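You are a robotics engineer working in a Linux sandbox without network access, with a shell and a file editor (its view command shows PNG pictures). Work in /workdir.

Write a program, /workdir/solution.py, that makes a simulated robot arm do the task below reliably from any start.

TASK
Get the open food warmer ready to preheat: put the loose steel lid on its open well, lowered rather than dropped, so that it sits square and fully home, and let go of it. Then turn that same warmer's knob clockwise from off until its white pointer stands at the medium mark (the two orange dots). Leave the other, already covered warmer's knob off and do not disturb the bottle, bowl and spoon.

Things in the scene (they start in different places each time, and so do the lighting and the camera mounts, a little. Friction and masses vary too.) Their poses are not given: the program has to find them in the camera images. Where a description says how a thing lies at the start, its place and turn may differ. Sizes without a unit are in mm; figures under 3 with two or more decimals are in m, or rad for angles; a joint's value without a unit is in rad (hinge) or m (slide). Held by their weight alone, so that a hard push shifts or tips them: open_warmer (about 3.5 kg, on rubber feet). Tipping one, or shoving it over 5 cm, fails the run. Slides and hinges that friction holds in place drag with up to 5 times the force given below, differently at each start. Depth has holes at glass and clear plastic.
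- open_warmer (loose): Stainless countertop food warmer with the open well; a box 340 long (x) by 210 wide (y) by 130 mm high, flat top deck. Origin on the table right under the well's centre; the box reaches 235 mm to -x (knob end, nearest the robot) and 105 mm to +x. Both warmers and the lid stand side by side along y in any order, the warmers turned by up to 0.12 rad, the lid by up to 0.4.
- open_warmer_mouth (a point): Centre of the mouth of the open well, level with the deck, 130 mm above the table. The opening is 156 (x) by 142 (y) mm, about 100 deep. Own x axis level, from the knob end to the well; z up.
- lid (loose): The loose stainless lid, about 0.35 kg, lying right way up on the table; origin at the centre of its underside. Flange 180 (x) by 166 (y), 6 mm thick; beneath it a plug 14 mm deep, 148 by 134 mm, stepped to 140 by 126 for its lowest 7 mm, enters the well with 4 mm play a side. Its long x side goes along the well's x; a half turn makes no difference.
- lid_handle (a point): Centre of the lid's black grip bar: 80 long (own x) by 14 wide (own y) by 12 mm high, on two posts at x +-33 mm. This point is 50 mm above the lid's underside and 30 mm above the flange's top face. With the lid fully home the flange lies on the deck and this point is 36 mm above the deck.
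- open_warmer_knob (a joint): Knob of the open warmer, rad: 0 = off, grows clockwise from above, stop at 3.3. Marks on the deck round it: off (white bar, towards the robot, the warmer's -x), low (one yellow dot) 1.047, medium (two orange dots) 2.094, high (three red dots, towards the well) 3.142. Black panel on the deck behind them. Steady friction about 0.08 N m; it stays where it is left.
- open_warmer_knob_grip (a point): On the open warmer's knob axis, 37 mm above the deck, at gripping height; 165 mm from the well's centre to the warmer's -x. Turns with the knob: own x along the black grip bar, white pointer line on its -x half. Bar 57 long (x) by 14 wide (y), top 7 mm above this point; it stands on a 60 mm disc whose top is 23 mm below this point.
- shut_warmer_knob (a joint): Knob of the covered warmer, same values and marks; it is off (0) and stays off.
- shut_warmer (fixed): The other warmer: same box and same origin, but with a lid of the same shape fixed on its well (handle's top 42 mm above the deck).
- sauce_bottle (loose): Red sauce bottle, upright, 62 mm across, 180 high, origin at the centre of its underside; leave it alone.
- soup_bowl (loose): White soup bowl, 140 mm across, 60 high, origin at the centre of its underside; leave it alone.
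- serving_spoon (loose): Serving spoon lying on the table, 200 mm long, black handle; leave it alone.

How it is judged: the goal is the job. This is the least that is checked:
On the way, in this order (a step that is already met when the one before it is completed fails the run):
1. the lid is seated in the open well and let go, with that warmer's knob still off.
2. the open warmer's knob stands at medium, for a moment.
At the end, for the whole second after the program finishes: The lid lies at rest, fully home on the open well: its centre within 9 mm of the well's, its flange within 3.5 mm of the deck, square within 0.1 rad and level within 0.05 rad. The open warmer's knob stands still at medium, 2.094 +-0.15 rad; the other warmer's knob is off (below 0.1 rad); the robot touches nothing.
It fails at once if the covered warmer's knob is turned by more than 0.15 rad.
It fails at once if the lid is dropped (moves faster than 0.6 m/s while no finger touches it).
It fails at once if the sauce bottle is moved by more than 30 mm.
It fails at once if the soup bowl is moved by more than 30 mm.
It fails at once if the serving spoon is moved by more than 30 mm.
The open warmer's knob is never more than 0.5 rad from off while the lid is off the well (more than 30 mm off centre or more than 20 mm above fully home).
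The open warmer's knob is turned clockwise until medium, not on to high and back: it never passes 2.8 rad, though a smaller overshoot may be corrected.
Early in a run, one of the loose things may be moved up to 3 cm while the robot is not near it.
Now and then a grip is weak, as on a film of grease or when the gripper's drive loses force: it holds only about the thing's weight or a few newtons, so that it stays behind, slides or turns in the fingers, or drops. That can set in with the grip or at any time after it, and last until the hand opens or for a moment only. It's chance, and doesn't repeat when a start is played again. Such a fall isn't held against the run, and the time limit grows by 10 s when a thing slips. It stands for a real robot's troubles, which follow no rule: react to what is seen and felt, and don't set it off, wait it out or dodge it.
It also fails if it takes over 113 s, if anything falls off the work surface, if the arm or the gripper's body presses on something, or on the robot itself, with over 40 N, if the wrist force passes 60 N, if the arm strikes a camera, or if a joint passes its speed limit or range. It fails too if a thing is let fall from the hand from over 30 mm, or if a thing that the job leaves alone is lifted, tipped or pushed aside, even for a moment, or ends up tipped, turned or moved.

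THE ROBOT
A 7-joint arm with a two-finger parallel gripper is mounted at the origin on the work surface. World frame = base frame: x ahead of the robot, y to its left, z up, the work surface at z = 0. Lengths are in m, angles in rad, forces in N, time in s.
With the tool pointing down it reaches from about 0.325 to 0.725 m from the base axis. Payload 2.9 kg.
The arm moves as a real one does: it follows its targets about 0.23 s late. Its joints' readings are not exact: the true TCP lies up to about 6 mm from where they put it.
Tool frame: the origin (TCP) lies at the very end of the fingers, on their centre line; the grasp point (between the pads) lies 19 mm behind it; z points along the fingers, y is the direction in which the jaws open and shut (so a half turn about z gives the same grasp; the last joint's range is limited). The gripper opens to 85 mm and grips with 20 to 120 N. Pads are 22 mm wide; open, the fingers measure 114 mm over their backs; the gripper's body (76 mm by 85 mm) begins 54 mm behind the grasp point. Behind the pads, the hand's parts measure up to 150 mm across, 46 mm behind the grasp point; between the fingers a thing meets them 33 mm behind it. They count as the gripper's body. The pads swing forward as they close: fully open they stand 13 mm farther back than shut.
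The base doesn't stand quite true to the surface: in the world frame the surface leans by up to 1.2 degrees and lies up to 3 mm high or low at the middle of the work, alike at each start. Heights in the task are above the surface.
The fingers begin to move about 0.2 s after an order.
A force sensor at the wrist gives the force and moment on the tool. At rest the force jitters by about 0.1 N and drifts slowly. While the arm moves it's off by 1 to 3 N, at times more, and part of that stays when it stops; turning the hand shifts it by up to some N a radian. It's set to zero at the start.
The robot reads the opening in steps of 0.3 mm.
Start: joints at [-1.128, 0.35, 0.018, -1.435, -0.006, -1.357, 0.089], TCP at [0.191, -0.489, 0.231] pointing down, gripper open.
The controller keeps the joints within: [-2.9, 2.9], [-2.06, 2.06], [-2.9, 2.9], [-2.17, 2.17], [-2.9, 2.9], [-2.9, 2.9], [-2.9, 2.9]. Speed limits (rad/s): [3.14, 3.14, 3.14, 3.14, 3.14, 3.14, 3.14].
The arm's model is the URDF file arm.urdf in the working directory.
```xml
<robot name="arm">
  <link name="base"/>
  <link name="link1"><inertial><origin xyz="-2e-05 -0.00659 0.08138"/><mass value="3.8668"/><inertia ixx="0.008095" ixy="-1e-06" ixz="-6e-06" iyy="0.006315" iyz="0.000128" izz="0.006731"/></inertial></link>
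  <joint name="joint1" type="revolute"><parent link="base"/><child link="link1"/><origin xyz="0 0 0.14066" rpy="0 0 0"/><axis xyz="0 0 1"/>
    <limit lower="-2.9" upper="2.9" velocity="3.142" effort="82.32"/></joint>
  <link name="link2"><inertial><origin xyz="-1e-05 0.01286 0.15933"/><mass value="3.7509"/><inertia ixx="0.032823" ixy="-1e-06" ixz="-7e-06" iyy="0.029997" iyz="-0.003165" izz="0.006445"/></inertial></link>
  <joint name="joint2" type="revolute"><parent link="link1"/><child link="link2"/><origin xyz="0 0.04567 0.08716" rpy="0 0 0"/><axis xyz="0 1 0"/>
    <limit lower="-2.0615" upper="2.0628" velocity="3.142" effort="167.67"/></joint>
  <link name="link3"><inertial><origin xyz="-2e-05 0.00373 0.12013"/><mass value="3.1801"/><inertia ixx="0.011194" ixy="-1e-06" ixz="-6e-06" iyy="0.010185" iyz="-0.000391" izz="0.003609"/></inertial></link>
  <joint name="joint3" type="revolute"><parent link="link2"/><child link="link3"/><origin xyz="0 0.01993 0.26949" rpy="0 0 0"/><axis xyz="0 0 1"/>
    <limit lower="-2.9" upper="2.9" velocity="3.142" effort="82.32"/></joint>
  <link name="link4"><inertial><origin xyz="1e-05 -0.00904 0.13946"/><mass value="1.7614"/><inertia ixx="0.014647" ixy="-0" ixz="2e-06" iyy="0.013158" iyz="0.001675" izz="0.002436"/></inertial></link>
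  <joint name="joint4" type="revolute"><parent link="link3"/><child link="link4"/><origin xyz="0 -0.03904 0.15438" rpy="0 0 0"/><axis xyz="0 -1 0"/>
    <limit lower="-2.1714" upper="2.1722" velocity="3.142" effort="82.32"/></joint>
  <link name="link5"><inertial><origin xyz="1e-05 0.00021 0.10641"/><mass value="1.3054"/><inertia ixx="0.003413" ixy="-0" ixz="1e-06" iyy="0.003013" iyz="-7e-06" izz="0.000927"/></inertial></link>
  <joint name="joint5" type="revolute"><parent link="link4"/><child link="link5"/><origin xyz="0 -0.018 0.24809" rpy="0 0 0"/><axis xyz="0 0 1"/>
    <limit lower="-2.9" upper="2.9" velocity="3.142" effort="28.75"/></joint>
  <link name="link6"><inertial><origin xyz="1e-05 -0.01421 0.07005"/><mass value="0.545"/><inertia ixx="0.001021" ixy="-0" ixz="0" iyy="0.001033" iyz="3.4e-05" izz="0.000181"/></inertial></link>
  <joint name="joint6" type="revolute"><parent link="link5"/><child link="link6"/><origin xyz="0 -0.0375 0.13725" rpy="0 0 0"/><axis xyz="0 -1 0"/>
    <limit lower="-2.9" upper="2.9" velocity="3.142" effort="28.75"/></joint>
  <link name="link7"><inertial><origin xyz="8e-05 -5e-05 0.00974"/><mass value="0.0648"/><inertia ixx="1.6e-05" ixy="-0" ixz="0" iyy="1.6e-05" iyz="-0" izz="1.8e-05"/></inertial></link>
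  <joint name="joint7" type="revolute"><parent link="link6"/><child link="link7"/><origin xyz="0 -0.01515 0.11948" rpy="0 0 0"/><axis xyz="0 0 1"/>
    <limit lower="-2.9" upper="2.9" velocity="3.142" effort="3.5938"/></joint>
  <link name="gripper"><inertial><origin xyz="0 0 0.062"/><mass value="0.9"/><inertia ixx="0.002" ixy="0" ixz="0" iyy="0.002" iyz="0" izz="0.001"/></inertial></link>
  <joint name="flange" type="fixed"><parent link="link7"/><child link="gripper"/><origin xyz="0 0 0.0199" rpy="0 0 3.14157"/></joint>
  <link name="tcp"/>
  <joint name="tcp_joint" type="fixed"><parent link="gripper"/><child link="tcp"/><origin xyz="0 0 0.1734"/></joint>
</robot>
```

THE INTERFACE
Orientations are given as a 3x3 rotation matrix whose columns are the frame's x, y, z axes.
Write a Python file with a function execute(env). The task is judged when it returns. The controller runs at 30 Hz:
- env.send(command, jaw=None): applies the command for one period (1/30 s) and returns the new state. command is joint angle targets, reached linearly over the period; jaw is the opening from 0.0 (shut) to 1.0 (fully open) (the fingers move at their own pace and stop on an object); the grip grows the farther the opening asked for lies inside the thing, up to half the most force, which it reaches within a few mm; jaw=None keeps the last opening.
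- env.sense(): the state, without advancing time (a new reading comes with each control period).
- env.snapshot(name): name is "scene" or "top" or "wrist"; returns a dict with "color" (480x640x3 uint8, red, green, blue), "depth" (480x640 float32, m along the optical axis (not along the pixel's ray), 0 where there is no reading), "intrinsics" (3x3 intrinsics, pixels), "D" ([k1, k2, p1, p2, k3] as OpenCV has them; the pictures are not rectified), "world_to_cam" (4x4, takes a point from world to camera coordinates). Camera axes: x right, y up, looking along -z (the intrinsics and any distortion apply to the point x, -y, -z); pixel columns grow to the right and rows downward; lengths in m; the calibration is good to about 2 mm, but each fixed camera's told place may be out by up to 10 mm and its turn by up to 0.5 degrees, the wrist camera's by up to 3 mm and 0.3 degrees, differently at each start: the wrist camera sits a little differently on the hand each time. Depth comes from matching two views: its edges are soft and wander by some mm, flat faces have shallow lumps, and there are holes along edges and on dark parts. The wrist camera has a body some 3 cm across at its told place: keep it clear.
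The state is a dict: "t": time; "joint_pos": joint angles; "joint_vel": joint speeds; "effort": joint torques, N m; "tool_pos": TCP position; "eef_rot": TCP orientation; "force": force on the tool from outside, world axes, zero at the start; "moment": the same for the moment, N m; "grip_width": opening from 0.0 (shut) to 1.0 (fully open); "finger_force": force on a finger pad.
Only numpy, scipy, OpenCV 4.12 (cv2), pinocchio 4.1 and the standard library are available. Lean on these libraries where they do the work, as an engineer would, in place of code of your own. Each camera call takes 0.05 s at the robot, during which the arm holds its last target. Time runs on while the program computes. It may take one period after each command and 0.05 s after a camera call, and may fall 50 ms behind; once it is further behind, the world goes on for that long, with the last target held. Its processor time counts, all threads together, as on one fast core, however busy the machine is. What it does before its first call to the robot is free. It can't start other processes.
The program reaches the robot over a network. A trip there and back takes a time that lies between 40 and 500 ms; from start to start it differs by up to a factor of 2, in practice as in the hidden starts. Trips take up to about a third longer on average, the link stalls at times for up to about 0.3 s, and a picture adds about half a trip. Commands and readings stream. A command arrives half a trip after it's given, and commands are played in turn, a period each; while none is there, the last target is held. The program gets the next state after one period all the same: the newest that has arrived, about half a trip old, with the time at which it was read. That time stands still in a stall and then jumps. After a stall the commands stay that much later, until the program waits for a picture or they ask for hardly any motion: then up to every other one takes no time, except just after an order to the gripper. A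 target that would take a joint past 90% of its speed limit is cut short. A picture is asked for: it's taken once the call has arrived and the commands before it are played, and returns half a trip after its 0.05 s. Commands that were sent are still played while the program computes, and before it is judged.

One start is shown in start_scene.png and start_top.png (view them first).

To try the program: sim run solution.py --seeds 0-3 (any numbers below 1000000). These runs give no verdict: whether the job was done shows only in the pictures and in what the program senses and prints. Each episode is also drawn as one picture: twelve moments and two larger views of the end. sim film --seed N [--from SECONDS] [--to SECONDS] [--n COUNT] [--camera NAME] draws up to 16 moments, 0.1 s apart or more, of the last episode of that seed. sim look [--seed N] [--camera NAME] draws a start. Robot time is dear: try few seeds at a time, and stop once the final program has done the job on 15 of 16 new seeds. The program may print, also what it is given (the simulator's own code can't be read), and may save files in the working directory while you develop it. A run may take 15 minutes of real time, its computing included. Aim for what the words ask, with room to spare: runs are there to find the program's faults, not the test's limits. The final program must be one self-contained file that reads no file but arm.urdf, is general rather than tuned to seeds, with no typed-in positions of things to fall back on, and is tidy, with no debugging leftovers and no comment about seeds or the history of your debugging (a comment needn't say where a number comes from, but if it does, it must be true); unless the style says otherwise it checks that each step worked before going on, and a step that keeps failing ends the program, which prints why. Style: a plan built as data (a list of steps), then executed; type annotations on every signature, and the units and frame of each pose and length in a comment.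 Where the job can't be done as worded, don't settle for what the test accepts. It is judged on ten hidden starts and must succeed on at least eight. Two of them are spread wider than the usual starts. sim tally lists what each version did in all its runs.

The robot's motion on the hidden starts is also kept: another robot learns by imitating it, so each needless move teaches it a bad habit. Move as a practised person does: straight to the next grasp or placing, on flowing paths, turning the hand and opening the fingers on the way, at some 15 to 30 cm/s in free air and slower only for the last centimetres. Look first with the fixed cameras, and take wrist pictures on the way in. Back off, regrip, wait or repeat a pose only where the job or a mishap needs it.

View /workdir/start_scene.png

View /workdir/start_top.png

```bash
cd /workdir; ls -la; sim --help; sim run --help; sim look --help; sim film --help; nproc; python3 -c "import cv2, pinocchio, scipy; print(cv2.__version__, scipy.__version__)"; python3 --version; python3 -c "import matplotlib"
```

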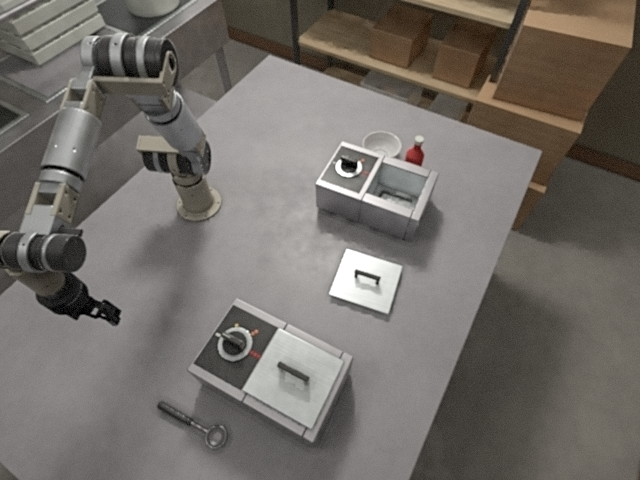

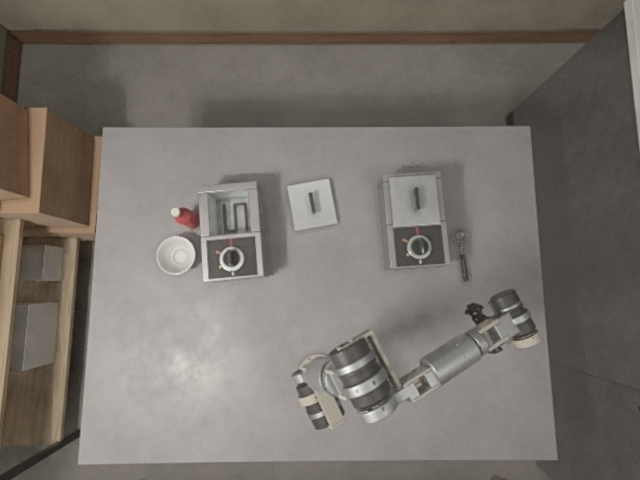

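```text
total 796
drwxr-xr-x  3 agent agent   4096 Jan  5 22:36 .
drwxr-xr-x 23 root  root    4096 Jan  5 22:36 ..
-rw-r--r--  1 agent agent   3473 Jan  1  1970 arm.urdf
drwxr-xr-x  2 agent agent   4096 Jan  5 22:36 pics
-rw-r--r--  1 agent agent 441583 Jan  1  1970 start_scene.png
-rw-r--r--  1 agent agent 355734 Jan  1  1970 start_top.png
usage: sim [-h] {run,look,film,tally} ...

positional arguments:
  {run,look,film,tally}

options:
  -h, --help            show this help message and exit
usage: sim run [-h] [--seeds SEEDS] [--film] program

positional arguments:
  program

options:
  -h, --help     show this help message and exit
  --seeds SEEDS
  --film
usage: sim look [-h] [--seed SEED] [--camera CAMERA]

options:
  -h, --help       show this help message and exit
  --seed SEED
  --camera CAMERA
usage: sim film [-h] [--seed SEED] [--from START] [--to STOP] [--n N]
                [--camera CAMERA]

options:
  -h, --help       show this help message and exit
  --seed SEED
  --from START
  --to STOP
  --n N
  --camera CAMERA
4
4.12.0 1.16.1
Python 3.13.15
Traceback (most recent call last):
  File "<string>", line 1, in <module>
    import matplotlib
ModuleNotFoundError: No module named 'matplotlib'
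```

```bash
cd /workdir; mkdir -p data; cat > cap.py <<'E'
import numpy as np, pickle, time, os
def execute(env):
    s=env.sense(); d={'s':s}
    print({k:(np.round(v,4)) for k,v in s.items()})
    for n in ('top','scene','wrist'):
        d[n]=env.snapshot(n); print(n, env.sense()['t'])
        print(np.round(np.linalg.inv(d[n]['world_to_cam']),4), d[n]['intrinsics'], d[n]['D'], list(d[n].keys()))
    T=np.eye(4);T[:3,:3]=s['eef_rot'];T[:3,3]=s['tool_pos']
    print(np.round(np.linalg.inv(T)@np.linalg.inv(d['wrist']['world_to_cam']),4))
    pickle.dump(d,open('/workdir/data/c_%d.pkl'%(int(d['top']['color'].sum())),'wb'))
E
time sim run cap.py --seeds 0-5; ls data pics
```

```text
seed 0: ran (2.4 s)
  peaks (forces smoothed over 0.04 s; joint_speed as a share of its limit): {'wrist_N': 0.01, 'joint_speed': 0.0}
  printed:
    {'t': np.float64(0.0), 'joint_pos': array([-1.1295,  0.3547,  0.0223, -1.4348, -0.0062, -1.3564,  0.0905]), 'joint_vel': array([-0.0007, -0.0003, -0.0006,  0.0009, -0.0007,  0.0008,  0.0003]), 'effort': array([ -0.4458, -23.5026,  -1.1364,  17.2499,  -2.0682,  -0.0427,
             0.0239]), 'tool_pos': array([ 0.1923, -0.4891,  0.2284]), 'eef_rot': array([[ 3.645e-01, -9.312e-01, -3.000e-04],
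           [-9.312e-01, -3.645e-01,  4.500e-03],
           [-4.300e-03, -1.300e-03, -1.000e+00]]), 'force': array([0., 0., 0.]), 'moment': array([-0.0036, -0.0023, -0.0054]), 'finger_force': np.float64(0.0), 'grip_width': np.float64(1.0003)}
    top 0.2583
    [[-0.0102  0.9908 -0.1351  0.3192]
     [-0.9999 -0.0112 -0.0068 -0.024 ]
     [-0.0083  0.135   0.9908  1.4028]
     [ 0.      0.      0.      1.    ]] [[372.90445043   0.         321.88676672]
     [  0.         372.90445043 239.82468418]
     [  0.           0.           1.        ]] [0.01697227 0.         0.         0.         0.        ] ['color', 'depth', 'intrinsics', 'D', 'world_to_cam']
    scene 0.6333
    [[ 0.8523 -0.4418  0.28    0.8014]
     [ 0.523   0.7178 -0.4595 -0.5314]
     [ 0.002   0.5381  0.8429  1.0931]
     [ 0.      0.      0.      1.    ]] [[391.52158238   0.         319.69612369]
     [  0.         391.52158238 242.37844325]
     [  0.           0.           1.        ]] [0.00606518 0.         0.         0.         0.        ] ['color', 'depth', 'intrinsics', 'D', 'world_to_cam']
    wrist 0.9917
    [[-0.931   0.3486  0.1088  0.2029]
     [-0.3651 -0.8878 -0.2801 -0.5668]
     [-0.0011 -0.3005  0.9538  0.3708]
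     [ 0.      0.      0.      1.    ]] [[330.44808965   0.         316.20368711]
     [  0.         330.44808965 239.43488678]
     [  0.           0.           1.        ]] [-0.02692366  0.          0.          0.          0.        ] ['color', 'depth', 'intrinsics', 'D', 'world_to_cam']
    [[ 7.000e-04  9.551e-01  2.964e-01  7.560e-02]
     [ 1.000e+00 -6.000e-04 -5.000e-04  1.820e-02]
     [-3.000e-04  2.964e-01 -9.551e-01 -1.427e-01]
     [ 0.000e+00  0.000e+00  0.000e+00  1.000e+00]]
seed 1: ran (2.26 s)
  peaks (forces smoothed over 0.04 s; joint_speed as a share of its limit): {'wrist_N': 0.01, 'joint_speed': 0.0}
  printed:
    {'t': np.float64(0.0), 'joint_pos': array([-1.1295,  0.3547,  0.0223, -1.4348, -0.0062, -1.3564,  0.0905]), 'joint_vel': array([-0.0006, -0.0001,  0.0007,  0.0015, -0.0006,  0.0003,  0.0005]), 'effort': array([-4.42300e-01, -2.34767e+01, -1.12400e+00,  1.72806e+01,
           -2.04520e+00, -3.28000e-02,  2.34000e-02]), 'tool_pos': array([ 0.1923, -0.4891,  0.2284]), 'eef_rot': array([[ 3.645e-01, -9.312e-01, -3.000e-04],
           [-9.312e-01, -3.645e-01,  4.500e-03],
           [-4.300e-03, -1.300e-03, -1.000e+00]]), 'force': array([0., 0., 0.]), 'moment': array([ 0.0053, -0.0121,  0.0036]), 'finger_force': np.float64(0.0), 'grip_width': np.float64(1.0003)}
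    top 0.2333
    [[-0.0199  0.9895 -0.1432  0.2968]
     [-0.9997 -0.022  -0.0132 -0.0121]
     [-0.0162  0.1429  0.9896  1.4208]
     [ 0.      0.      0.      1.    ]] [[372.90445043   0.         321.88676672]
     [  0.         372.90445043 239.82468418]
     [  0.           0.           1.        ]] [0.01697227 0.         0.         0.         0.        ] ['color', 'depth', 'intrinsics', 'D', 'world_to_cam']
    scene 0.55
    [[ 0.8588 -0.4266  0.2836  0.8057]
     [ 0.5122  0.705  -0.4906 -0.5512]
     [ 0.0094  0.5666  0.8239  1.0507]
     [ 0.      0.      0.      1.    ]] [[391.52158238   0.         319.69612369]
     [  0.         391.52158238 242.37844325]
     [  0.           0.           1.        ]] [0.00606518 0.         0.         0.         0.        ] ['color', 'depth', 'intrinsics', 'D', 'world_to_cam']
    wrist 0.875
    [[-0.931   0.3486  0.1088  0.2029]
     [-0.3651 -0.8878 -0.2801 -0.5668]
     [-0.0011 -0.3005  0.9538  0.3708]
     [ 0.      0.      0.      1.    ]] [[330.44808965   0.         316.20368711]
     [  0.         330.44808965 239.43488678]
     [  0.           0.           1.        ]] [-0.02692366  0.          0.          0.          0.        ] ['color', 'depth', 'intrinsics', 'D', 'world_to_cam']
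    [[ 7.000e-04  9.551e-01  2.964e-01  7.560e-02]
     [ 1.000e+00 -6.000e-04 -5.000e-04  1.820e-02]
     [-3.000e-04  2.964e-01 -9.551e-01 -1.427e-01]
     [ 0.000e+00  0.000e+00  0.000e+00  1.000e+00]]
seed 2: ran (2.28 s)
  peaks (forces smoothed over 0.04 s; joint_speed as a share of its limit): {'wrist_N': 0.01, 'joint_speed': 0.0}
  printed:
    {'t': np.float64(0.0), 'joint_pos': array([-1.1295,  0.3547,  0.0223, -1.4348, -0.0062, -1.3564,  0.0905]), 'joint_vel': array([ 0.0004,  0.0002,  0.0003,  0.0004, -0.0007, -0.0001,  0.0003]), 'effort': array([-4.46200e-01, -2.35005e+01, -1.16260e+00,  1.72496e+01,
           -2.06120e+00, -4.10000e-02, -4.10000e-03]), 'tool_pos': array([ 0.1923, -0.4891,  0.2284]), 'eef_rot': array([[ 3.645e-01, -9.312e-01, -3.000e-04],
           [-9.312e-01, -3.645e-01,  4.500e-03],
           [-4.300e-03, -1.300e-03, -1.000e+00]]), 'force': array([0., 0., 0.]), 'moment': array([ 0.0013,  0.007 , -0.0038]), 'finger_force': np.float64(0.0), 'grip_width': np.float64(1.0003)}
    top 0.2333
    [[ 0.0139  0.9899 -0.1413  0.3118]
     [-0.9998  0.0157  0.0114  0.0028]
     [ 0.0135  0.1411  0.9899  1.4307]
     [ 0.      0.      0.      1.    ]] [[372.90445043   0.         321.88676672]
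     [  0.         372.90445043 239.82468418]
     [  0.           0.           1.        ]] [0.01697227 0.         0.         0.         0.        ] ['color', 'depth', 'intrinsics', 'D', 'world_to_cam']
    scene 0.5667
    [[ 0.85   -0.4419  0.2868  0.8193]
     [ 0.5267  0.7215 -0.4494 -0.5218]
     [-0.0084  0.5331  0.846   1.0749]
     [ 0.      0.      0.      1.    ]] [[391.52158238   0.         319.69612369]
     [  0.         391.52158238 242.37844325]
     [  0.           0.           1.        ]] [0.00606518 0.         0.         0.         0.        ] ['color', 'depth', 'intrinsics', 'D', 'world_to_cam']
    wrist 0.8917
    [[-0.931   0.3486  0.1088  0.2029]
     [-0.3651 -0.8878 -0.2801 -0.5668]
     [-0.0011 -0.3005  0.9538  0.3708]
     [ 0.      0.      0.      1.    ]] [[330.44808965   0.         316.20368711]
     [  0.         330.44808965 239.43488678]
     [  0.           0.           1.        ]] [-0.02692366  0.          0.          0.          0.        ] ['color', 'depth', 'intrinsics', 'D', 'world_to_cam']
    [[ 7.000e-04  9.551e-01  2.964e-01  7.560e-02]
     [ 1.000e+00 -6.000e-04 -5.000e-04  1.820e-02]
     [-3.000e-04  2.964e-01 -9.551e-01 -1.427e-01]
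     [ 0.000e+00  0.000e+00  0.000e+00  1.000e+00]]
seed 3: ran (2.58 s)
  peaks (forces smoothed over 0.04 s; joint_speed as a share of its limit): {'wrist_N': 0.01, 'joint_speed': 0.0}
  printed:
    {'t': np.float64(0.0), 'joint_pos': array([-1.1295,  0.3547,  0.0223, -1.4348, -0.0062, -1.3564,  0.0905]), 'joint_vel': array([ 0.    ,  0.0003, -0.0002,  0.0005, -0.001 , -0.0007,  0.0002]), 'effort': array([ -0.42  , -23.4894,  -1.1491,  17.226 ,  -2.0618,  -0.026 ,
             0.0288]), 'tool_pos': array([ 0.1923, -0.4891,  0.2284]), 'eef_rot': array([[ 3.645e-01, -9.312e-01, -3.000e-04],
           [-9.312e-01, -3.645e-01,  4.500e-03],
           [-4.300e-03, -1.400e-03, -1.000e+00]]), 'force': array([0., 0., 0.]), 'moment': array([-0.0035, -0.0049, -0.0075]), 'finger_force': np.float64(0.0), 'grip_width': np.float64(1.0003)}
    top 0.3
    [[ 0.0234  0.9934 -0.1125  0.3244]
     [-0.9996  0.0218 -0.0157 -0.0137]
     [-0.0132  0.1128  0.9935  1.4306]
     [ 0.      0.      0.      1.    ]] [[372.90445043   0.         321.88676672]
     [  0.         372.90445043 239.82468418]
     [  0.           0.           1.        ]] [0.01697227 0.         0.         0.         0.        ] ['color', 'depth', 'intrinsics', 'D', 'world_to_cam']
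    scene 0.7333
    [[ 8.4690e-01 -4.4880e-01  2.8530e-01  8.1990e-01]
     [ 5.3180e-01  7.1520e-01 -4.5350e-01 -5.3640e-01]
     [-5.0000e-04  5.3580e-01  8.4440e-01  1.0764e+00]
     [ 0.0000e+00  0.0000e+00  0.0000e+00  1.0000e+00]] [[391.52158238   0.         319.69612369]
     [  0.         391.52158238 242.37844325]
     [  0.           0.           1.        ]] [0.00606518 0.         0.         0.         0.        ] ['color', 'depth', 'intrinsics', 'D', 'world_to_cam']
    wrist 1.1583
    [[-0.931   0.3486  0.1088  0.2029]
     [-0.3651 -0.8878 -0.2801 -0.5668]
     [-0.0011 -0.3005  0.9538  0.3708]
     [ 0.      0.      0.      1.    ]] [[330.44808965   0.         316.20368711]
     [  0.         330.44808965 239.43488678]
     [  0.           0.           1.        ]] [-0.02692366  0.          0.          0.          0.        ] ['color', 'depth', 'intrinsics', 'D', 'world_to_cam']
    [[ 7.000e-04  9.551e-01  2.964e-01  7.560e-02]
     [ 1.000e+00 -6.000e-04 -5.000e-04  1.820e-02]
     [-3.000e-04  2.964e-01 -9.551e-01 -1.427e-01]
     [ 0.000e+00  0.000e+00  0.000e+00  1.000e+00]]
seed 4: ran (2.33 s)
  peaks (forces smoothed over 0.04 s; joint_speed as a share of its limit): {'wrist_N': 0.01, 'joint_speed': 0.0}
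  printed:
    {'t': np.float64(0.0), 'joint_pos': array([-1.1295,  0.3547,  0.0223, -1.4348, -0.0062, -1.3564,  0.0905]), 'joint_vel': array([-0.0002, -0.0003, -0.0004,  0.001 , -0.0008, -0.0004,  0.0002]), 'effort': array([-4.37000e-01, -2.35214e+01, -1.15860e+00,  1.72543e+01,
           -2.07360e+00, -6.90000e-03, -1.04000e-02]), 'tool_pos': array([ 0.1923, -0.4891,  0.2284]), 'eef_rot': array([[ 3.645e-01, -9.312e-01, -3.000e-04],
           [-9.312e-01, -3.645e-01,  4.500e-03],
           [-4.300e-03, -1.400e-03, -1.000e+00]]), 'force': array([0., 0., 0.]), 'moment': array([ 0.014, -0.01 ,  0.015]), 'finger_force': np.float64(0.0), 'grip_width': np.float64(1.0003)}
    top 0.25
    [[ 0.0092  0.9894 -0.1448  0.2987]
     [-0.9997  0.0059 -0.0233 -0.0258]
     [-0.0222  0.145   0.9892  1.4223]
     [ 0.      0.      0.      1.    ]] [[372.90445043   0.         321.88676672]
     [  0.         372.90445043 239.82468418]
     [  0.           0.           1.        ]] [0.01697227 0.         0.         0.         0.        ] ['color', 'depth', 'intrinsics', 'D', 'world_to_cam']
    scene 0.5917
    [[ 0.837  -0.4524  0.3079  0.817 ]
     [ 0.5472  0.6988 -0.4607 -0.5125]
     [-0.0067  0.5541  0.8324  1.0797]
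     [ 0.      0.      0.      1.    ]] [[391.52158238   0.         319.69612369]
     [  0.         391.52158238 242.37844325]
     [  0.           0.           1.        ]] [0.00606518 0.         0.         0.         0.        ] ['color', 'depth', 'intrinsics', 'D', 'world_to_cam']
    wrist 0.9333
    [[-0.931   0.3486  0.1088  0.2029]
     [-0.3651 -0.8878 -0.2801 -0.5668]
     [-0.0011 -0.3005  0.9538  0.3708]
     [ 0.      0.      0.      1.    ]] [[330.44808965   0.         316.20368711]
     [  0.         330.44808965 239.43488678]
     [  0.           0.           1.        ]] [-0.02692366  0.          0.          0.          0.        ] ['color', 'depth', 'intrinsics', 'D', 'world_to_cam']
    [[ 7.000e-04  9.551e-01  2.964e-01  7.560e-02]
     [ 1.000e+00 -6.000e-04 -5.000e-04  1.820e-02]
     [-3.000e-04  2.964e-01 -9.551e-01 -1.427e-01]
     [ 0.000e+00  0.000e+00  0.000e+00  1.000e+00]]
seed 5: ran (2.73 s)
  peaks (forces smoothed over 0.04 s; joint_speed as a share of its limit): {'wrist_N': 0.01, 'joint_speed': 0.0}
  printed:
    {'t': np.float64(0.0), 'joint_pos': array([-1.1295,  0.3547,  0.0223, -1.4348, -0.0062, -1.3564,  0.0905]), 'joint_vel': array([-0.0004, -0.0006,  0.0001,  0.0009, -0.0007, -0.0011, -0.0002]), 'effort': array([ -0.4262, -23.5276,  -1.1349,  17.2141,  -2.0782,  -0.0474,
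             0.0344]), 'tool_pos': array([ 0.1923, -0.4891,  0.2284]), 'eef_rot': array([[ 3.645e-01, -9.312e-01, -3.000e-04],
           [-9.312e-01, -3.645e-01,  4.500e-03],
           [-4.300e-03, -1.400e-03, -1.000e+00]]), 'force': array([0., 0., 0.]), 'moment': array([-0.0012,  0.0032,  0.0051]), 'finger_force': np.float64(0.0), 'grip_width': np.float64(1.0003)}
    top 0.3333
    [[-0.0188  0.9911 -0.1321  0.3088]
     [-0.9998 -0.0179  0.0077 -0.0015]
     [ 0.0053  0.1322  0.9912  1.4114]
     [ 0.      0.      0.      1.    ]] [[372.90445043   0.         321.88676672]
     [  0.         372.90445043 239.82468418]
     [  0.           0.           1.        ]] [0.01697227 0.         0.         0.         0.        ] ['color', 'depth', 'intrinsics', 'D', 'world_to_cam']
    scene 0.8083
    [[ 0.8548 -0.4404  0.2745  0.8095]
     [ 0.5189  0.7152 -0.4683 -0.5409]
     [ 0.0099  0.5427  0.8398  1.0772]
     [ 0.      0.      0.      1.    ]] [[391.52158238   0.         319.69612369]
     [  0.         391.52158238 242.37844325]
     [  0.           0.           1.        ]] [0.00606518 0.         0.         0.         0.        ] ['color', 'depth', 'intrinsics', 'D', 'world_to_cam']
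    wrist 1.2917
    [[-0.931   0.3486  0.1088  0.2029]
     [-0.3651 -0.8878 -0.2801 -0.5668]
     [-0.0011 -0.3005  0.9538  0.3708]
     [ 0.      0.      0.      1.    ]] [[330.44808965   0.         316.20368711]
     [  0.         330.44808965 239.43488678]
     [  0.           0.           1.        ]] [-0.02692366  0.          0.          0.          0.        ] ['color', 'depth', 'intrinsics', 'D', 'world_to_cam']
    [[ 7.000e-04  9.551e-01  2.964e-01  7.560e-02]
     [ 1.000e+00 -6.000e-04 -5.000e-04  1.820e-02]
     [-3.000e-04  2.964e-01 -9.551e-01 -1.427e-01]
     [ 0.000e+00  0.000e+00  0.000e+00  1.000e+00]]
6 run
data:
c_101425576.pkl
c_104257784.pkl
c_113498209.pkl
c_87185115.pkl
c_90565300.pkl
c_93433490.pkl

pics:

real	0m9.540s
user	0m0.024s
sys	0m0.004s
```

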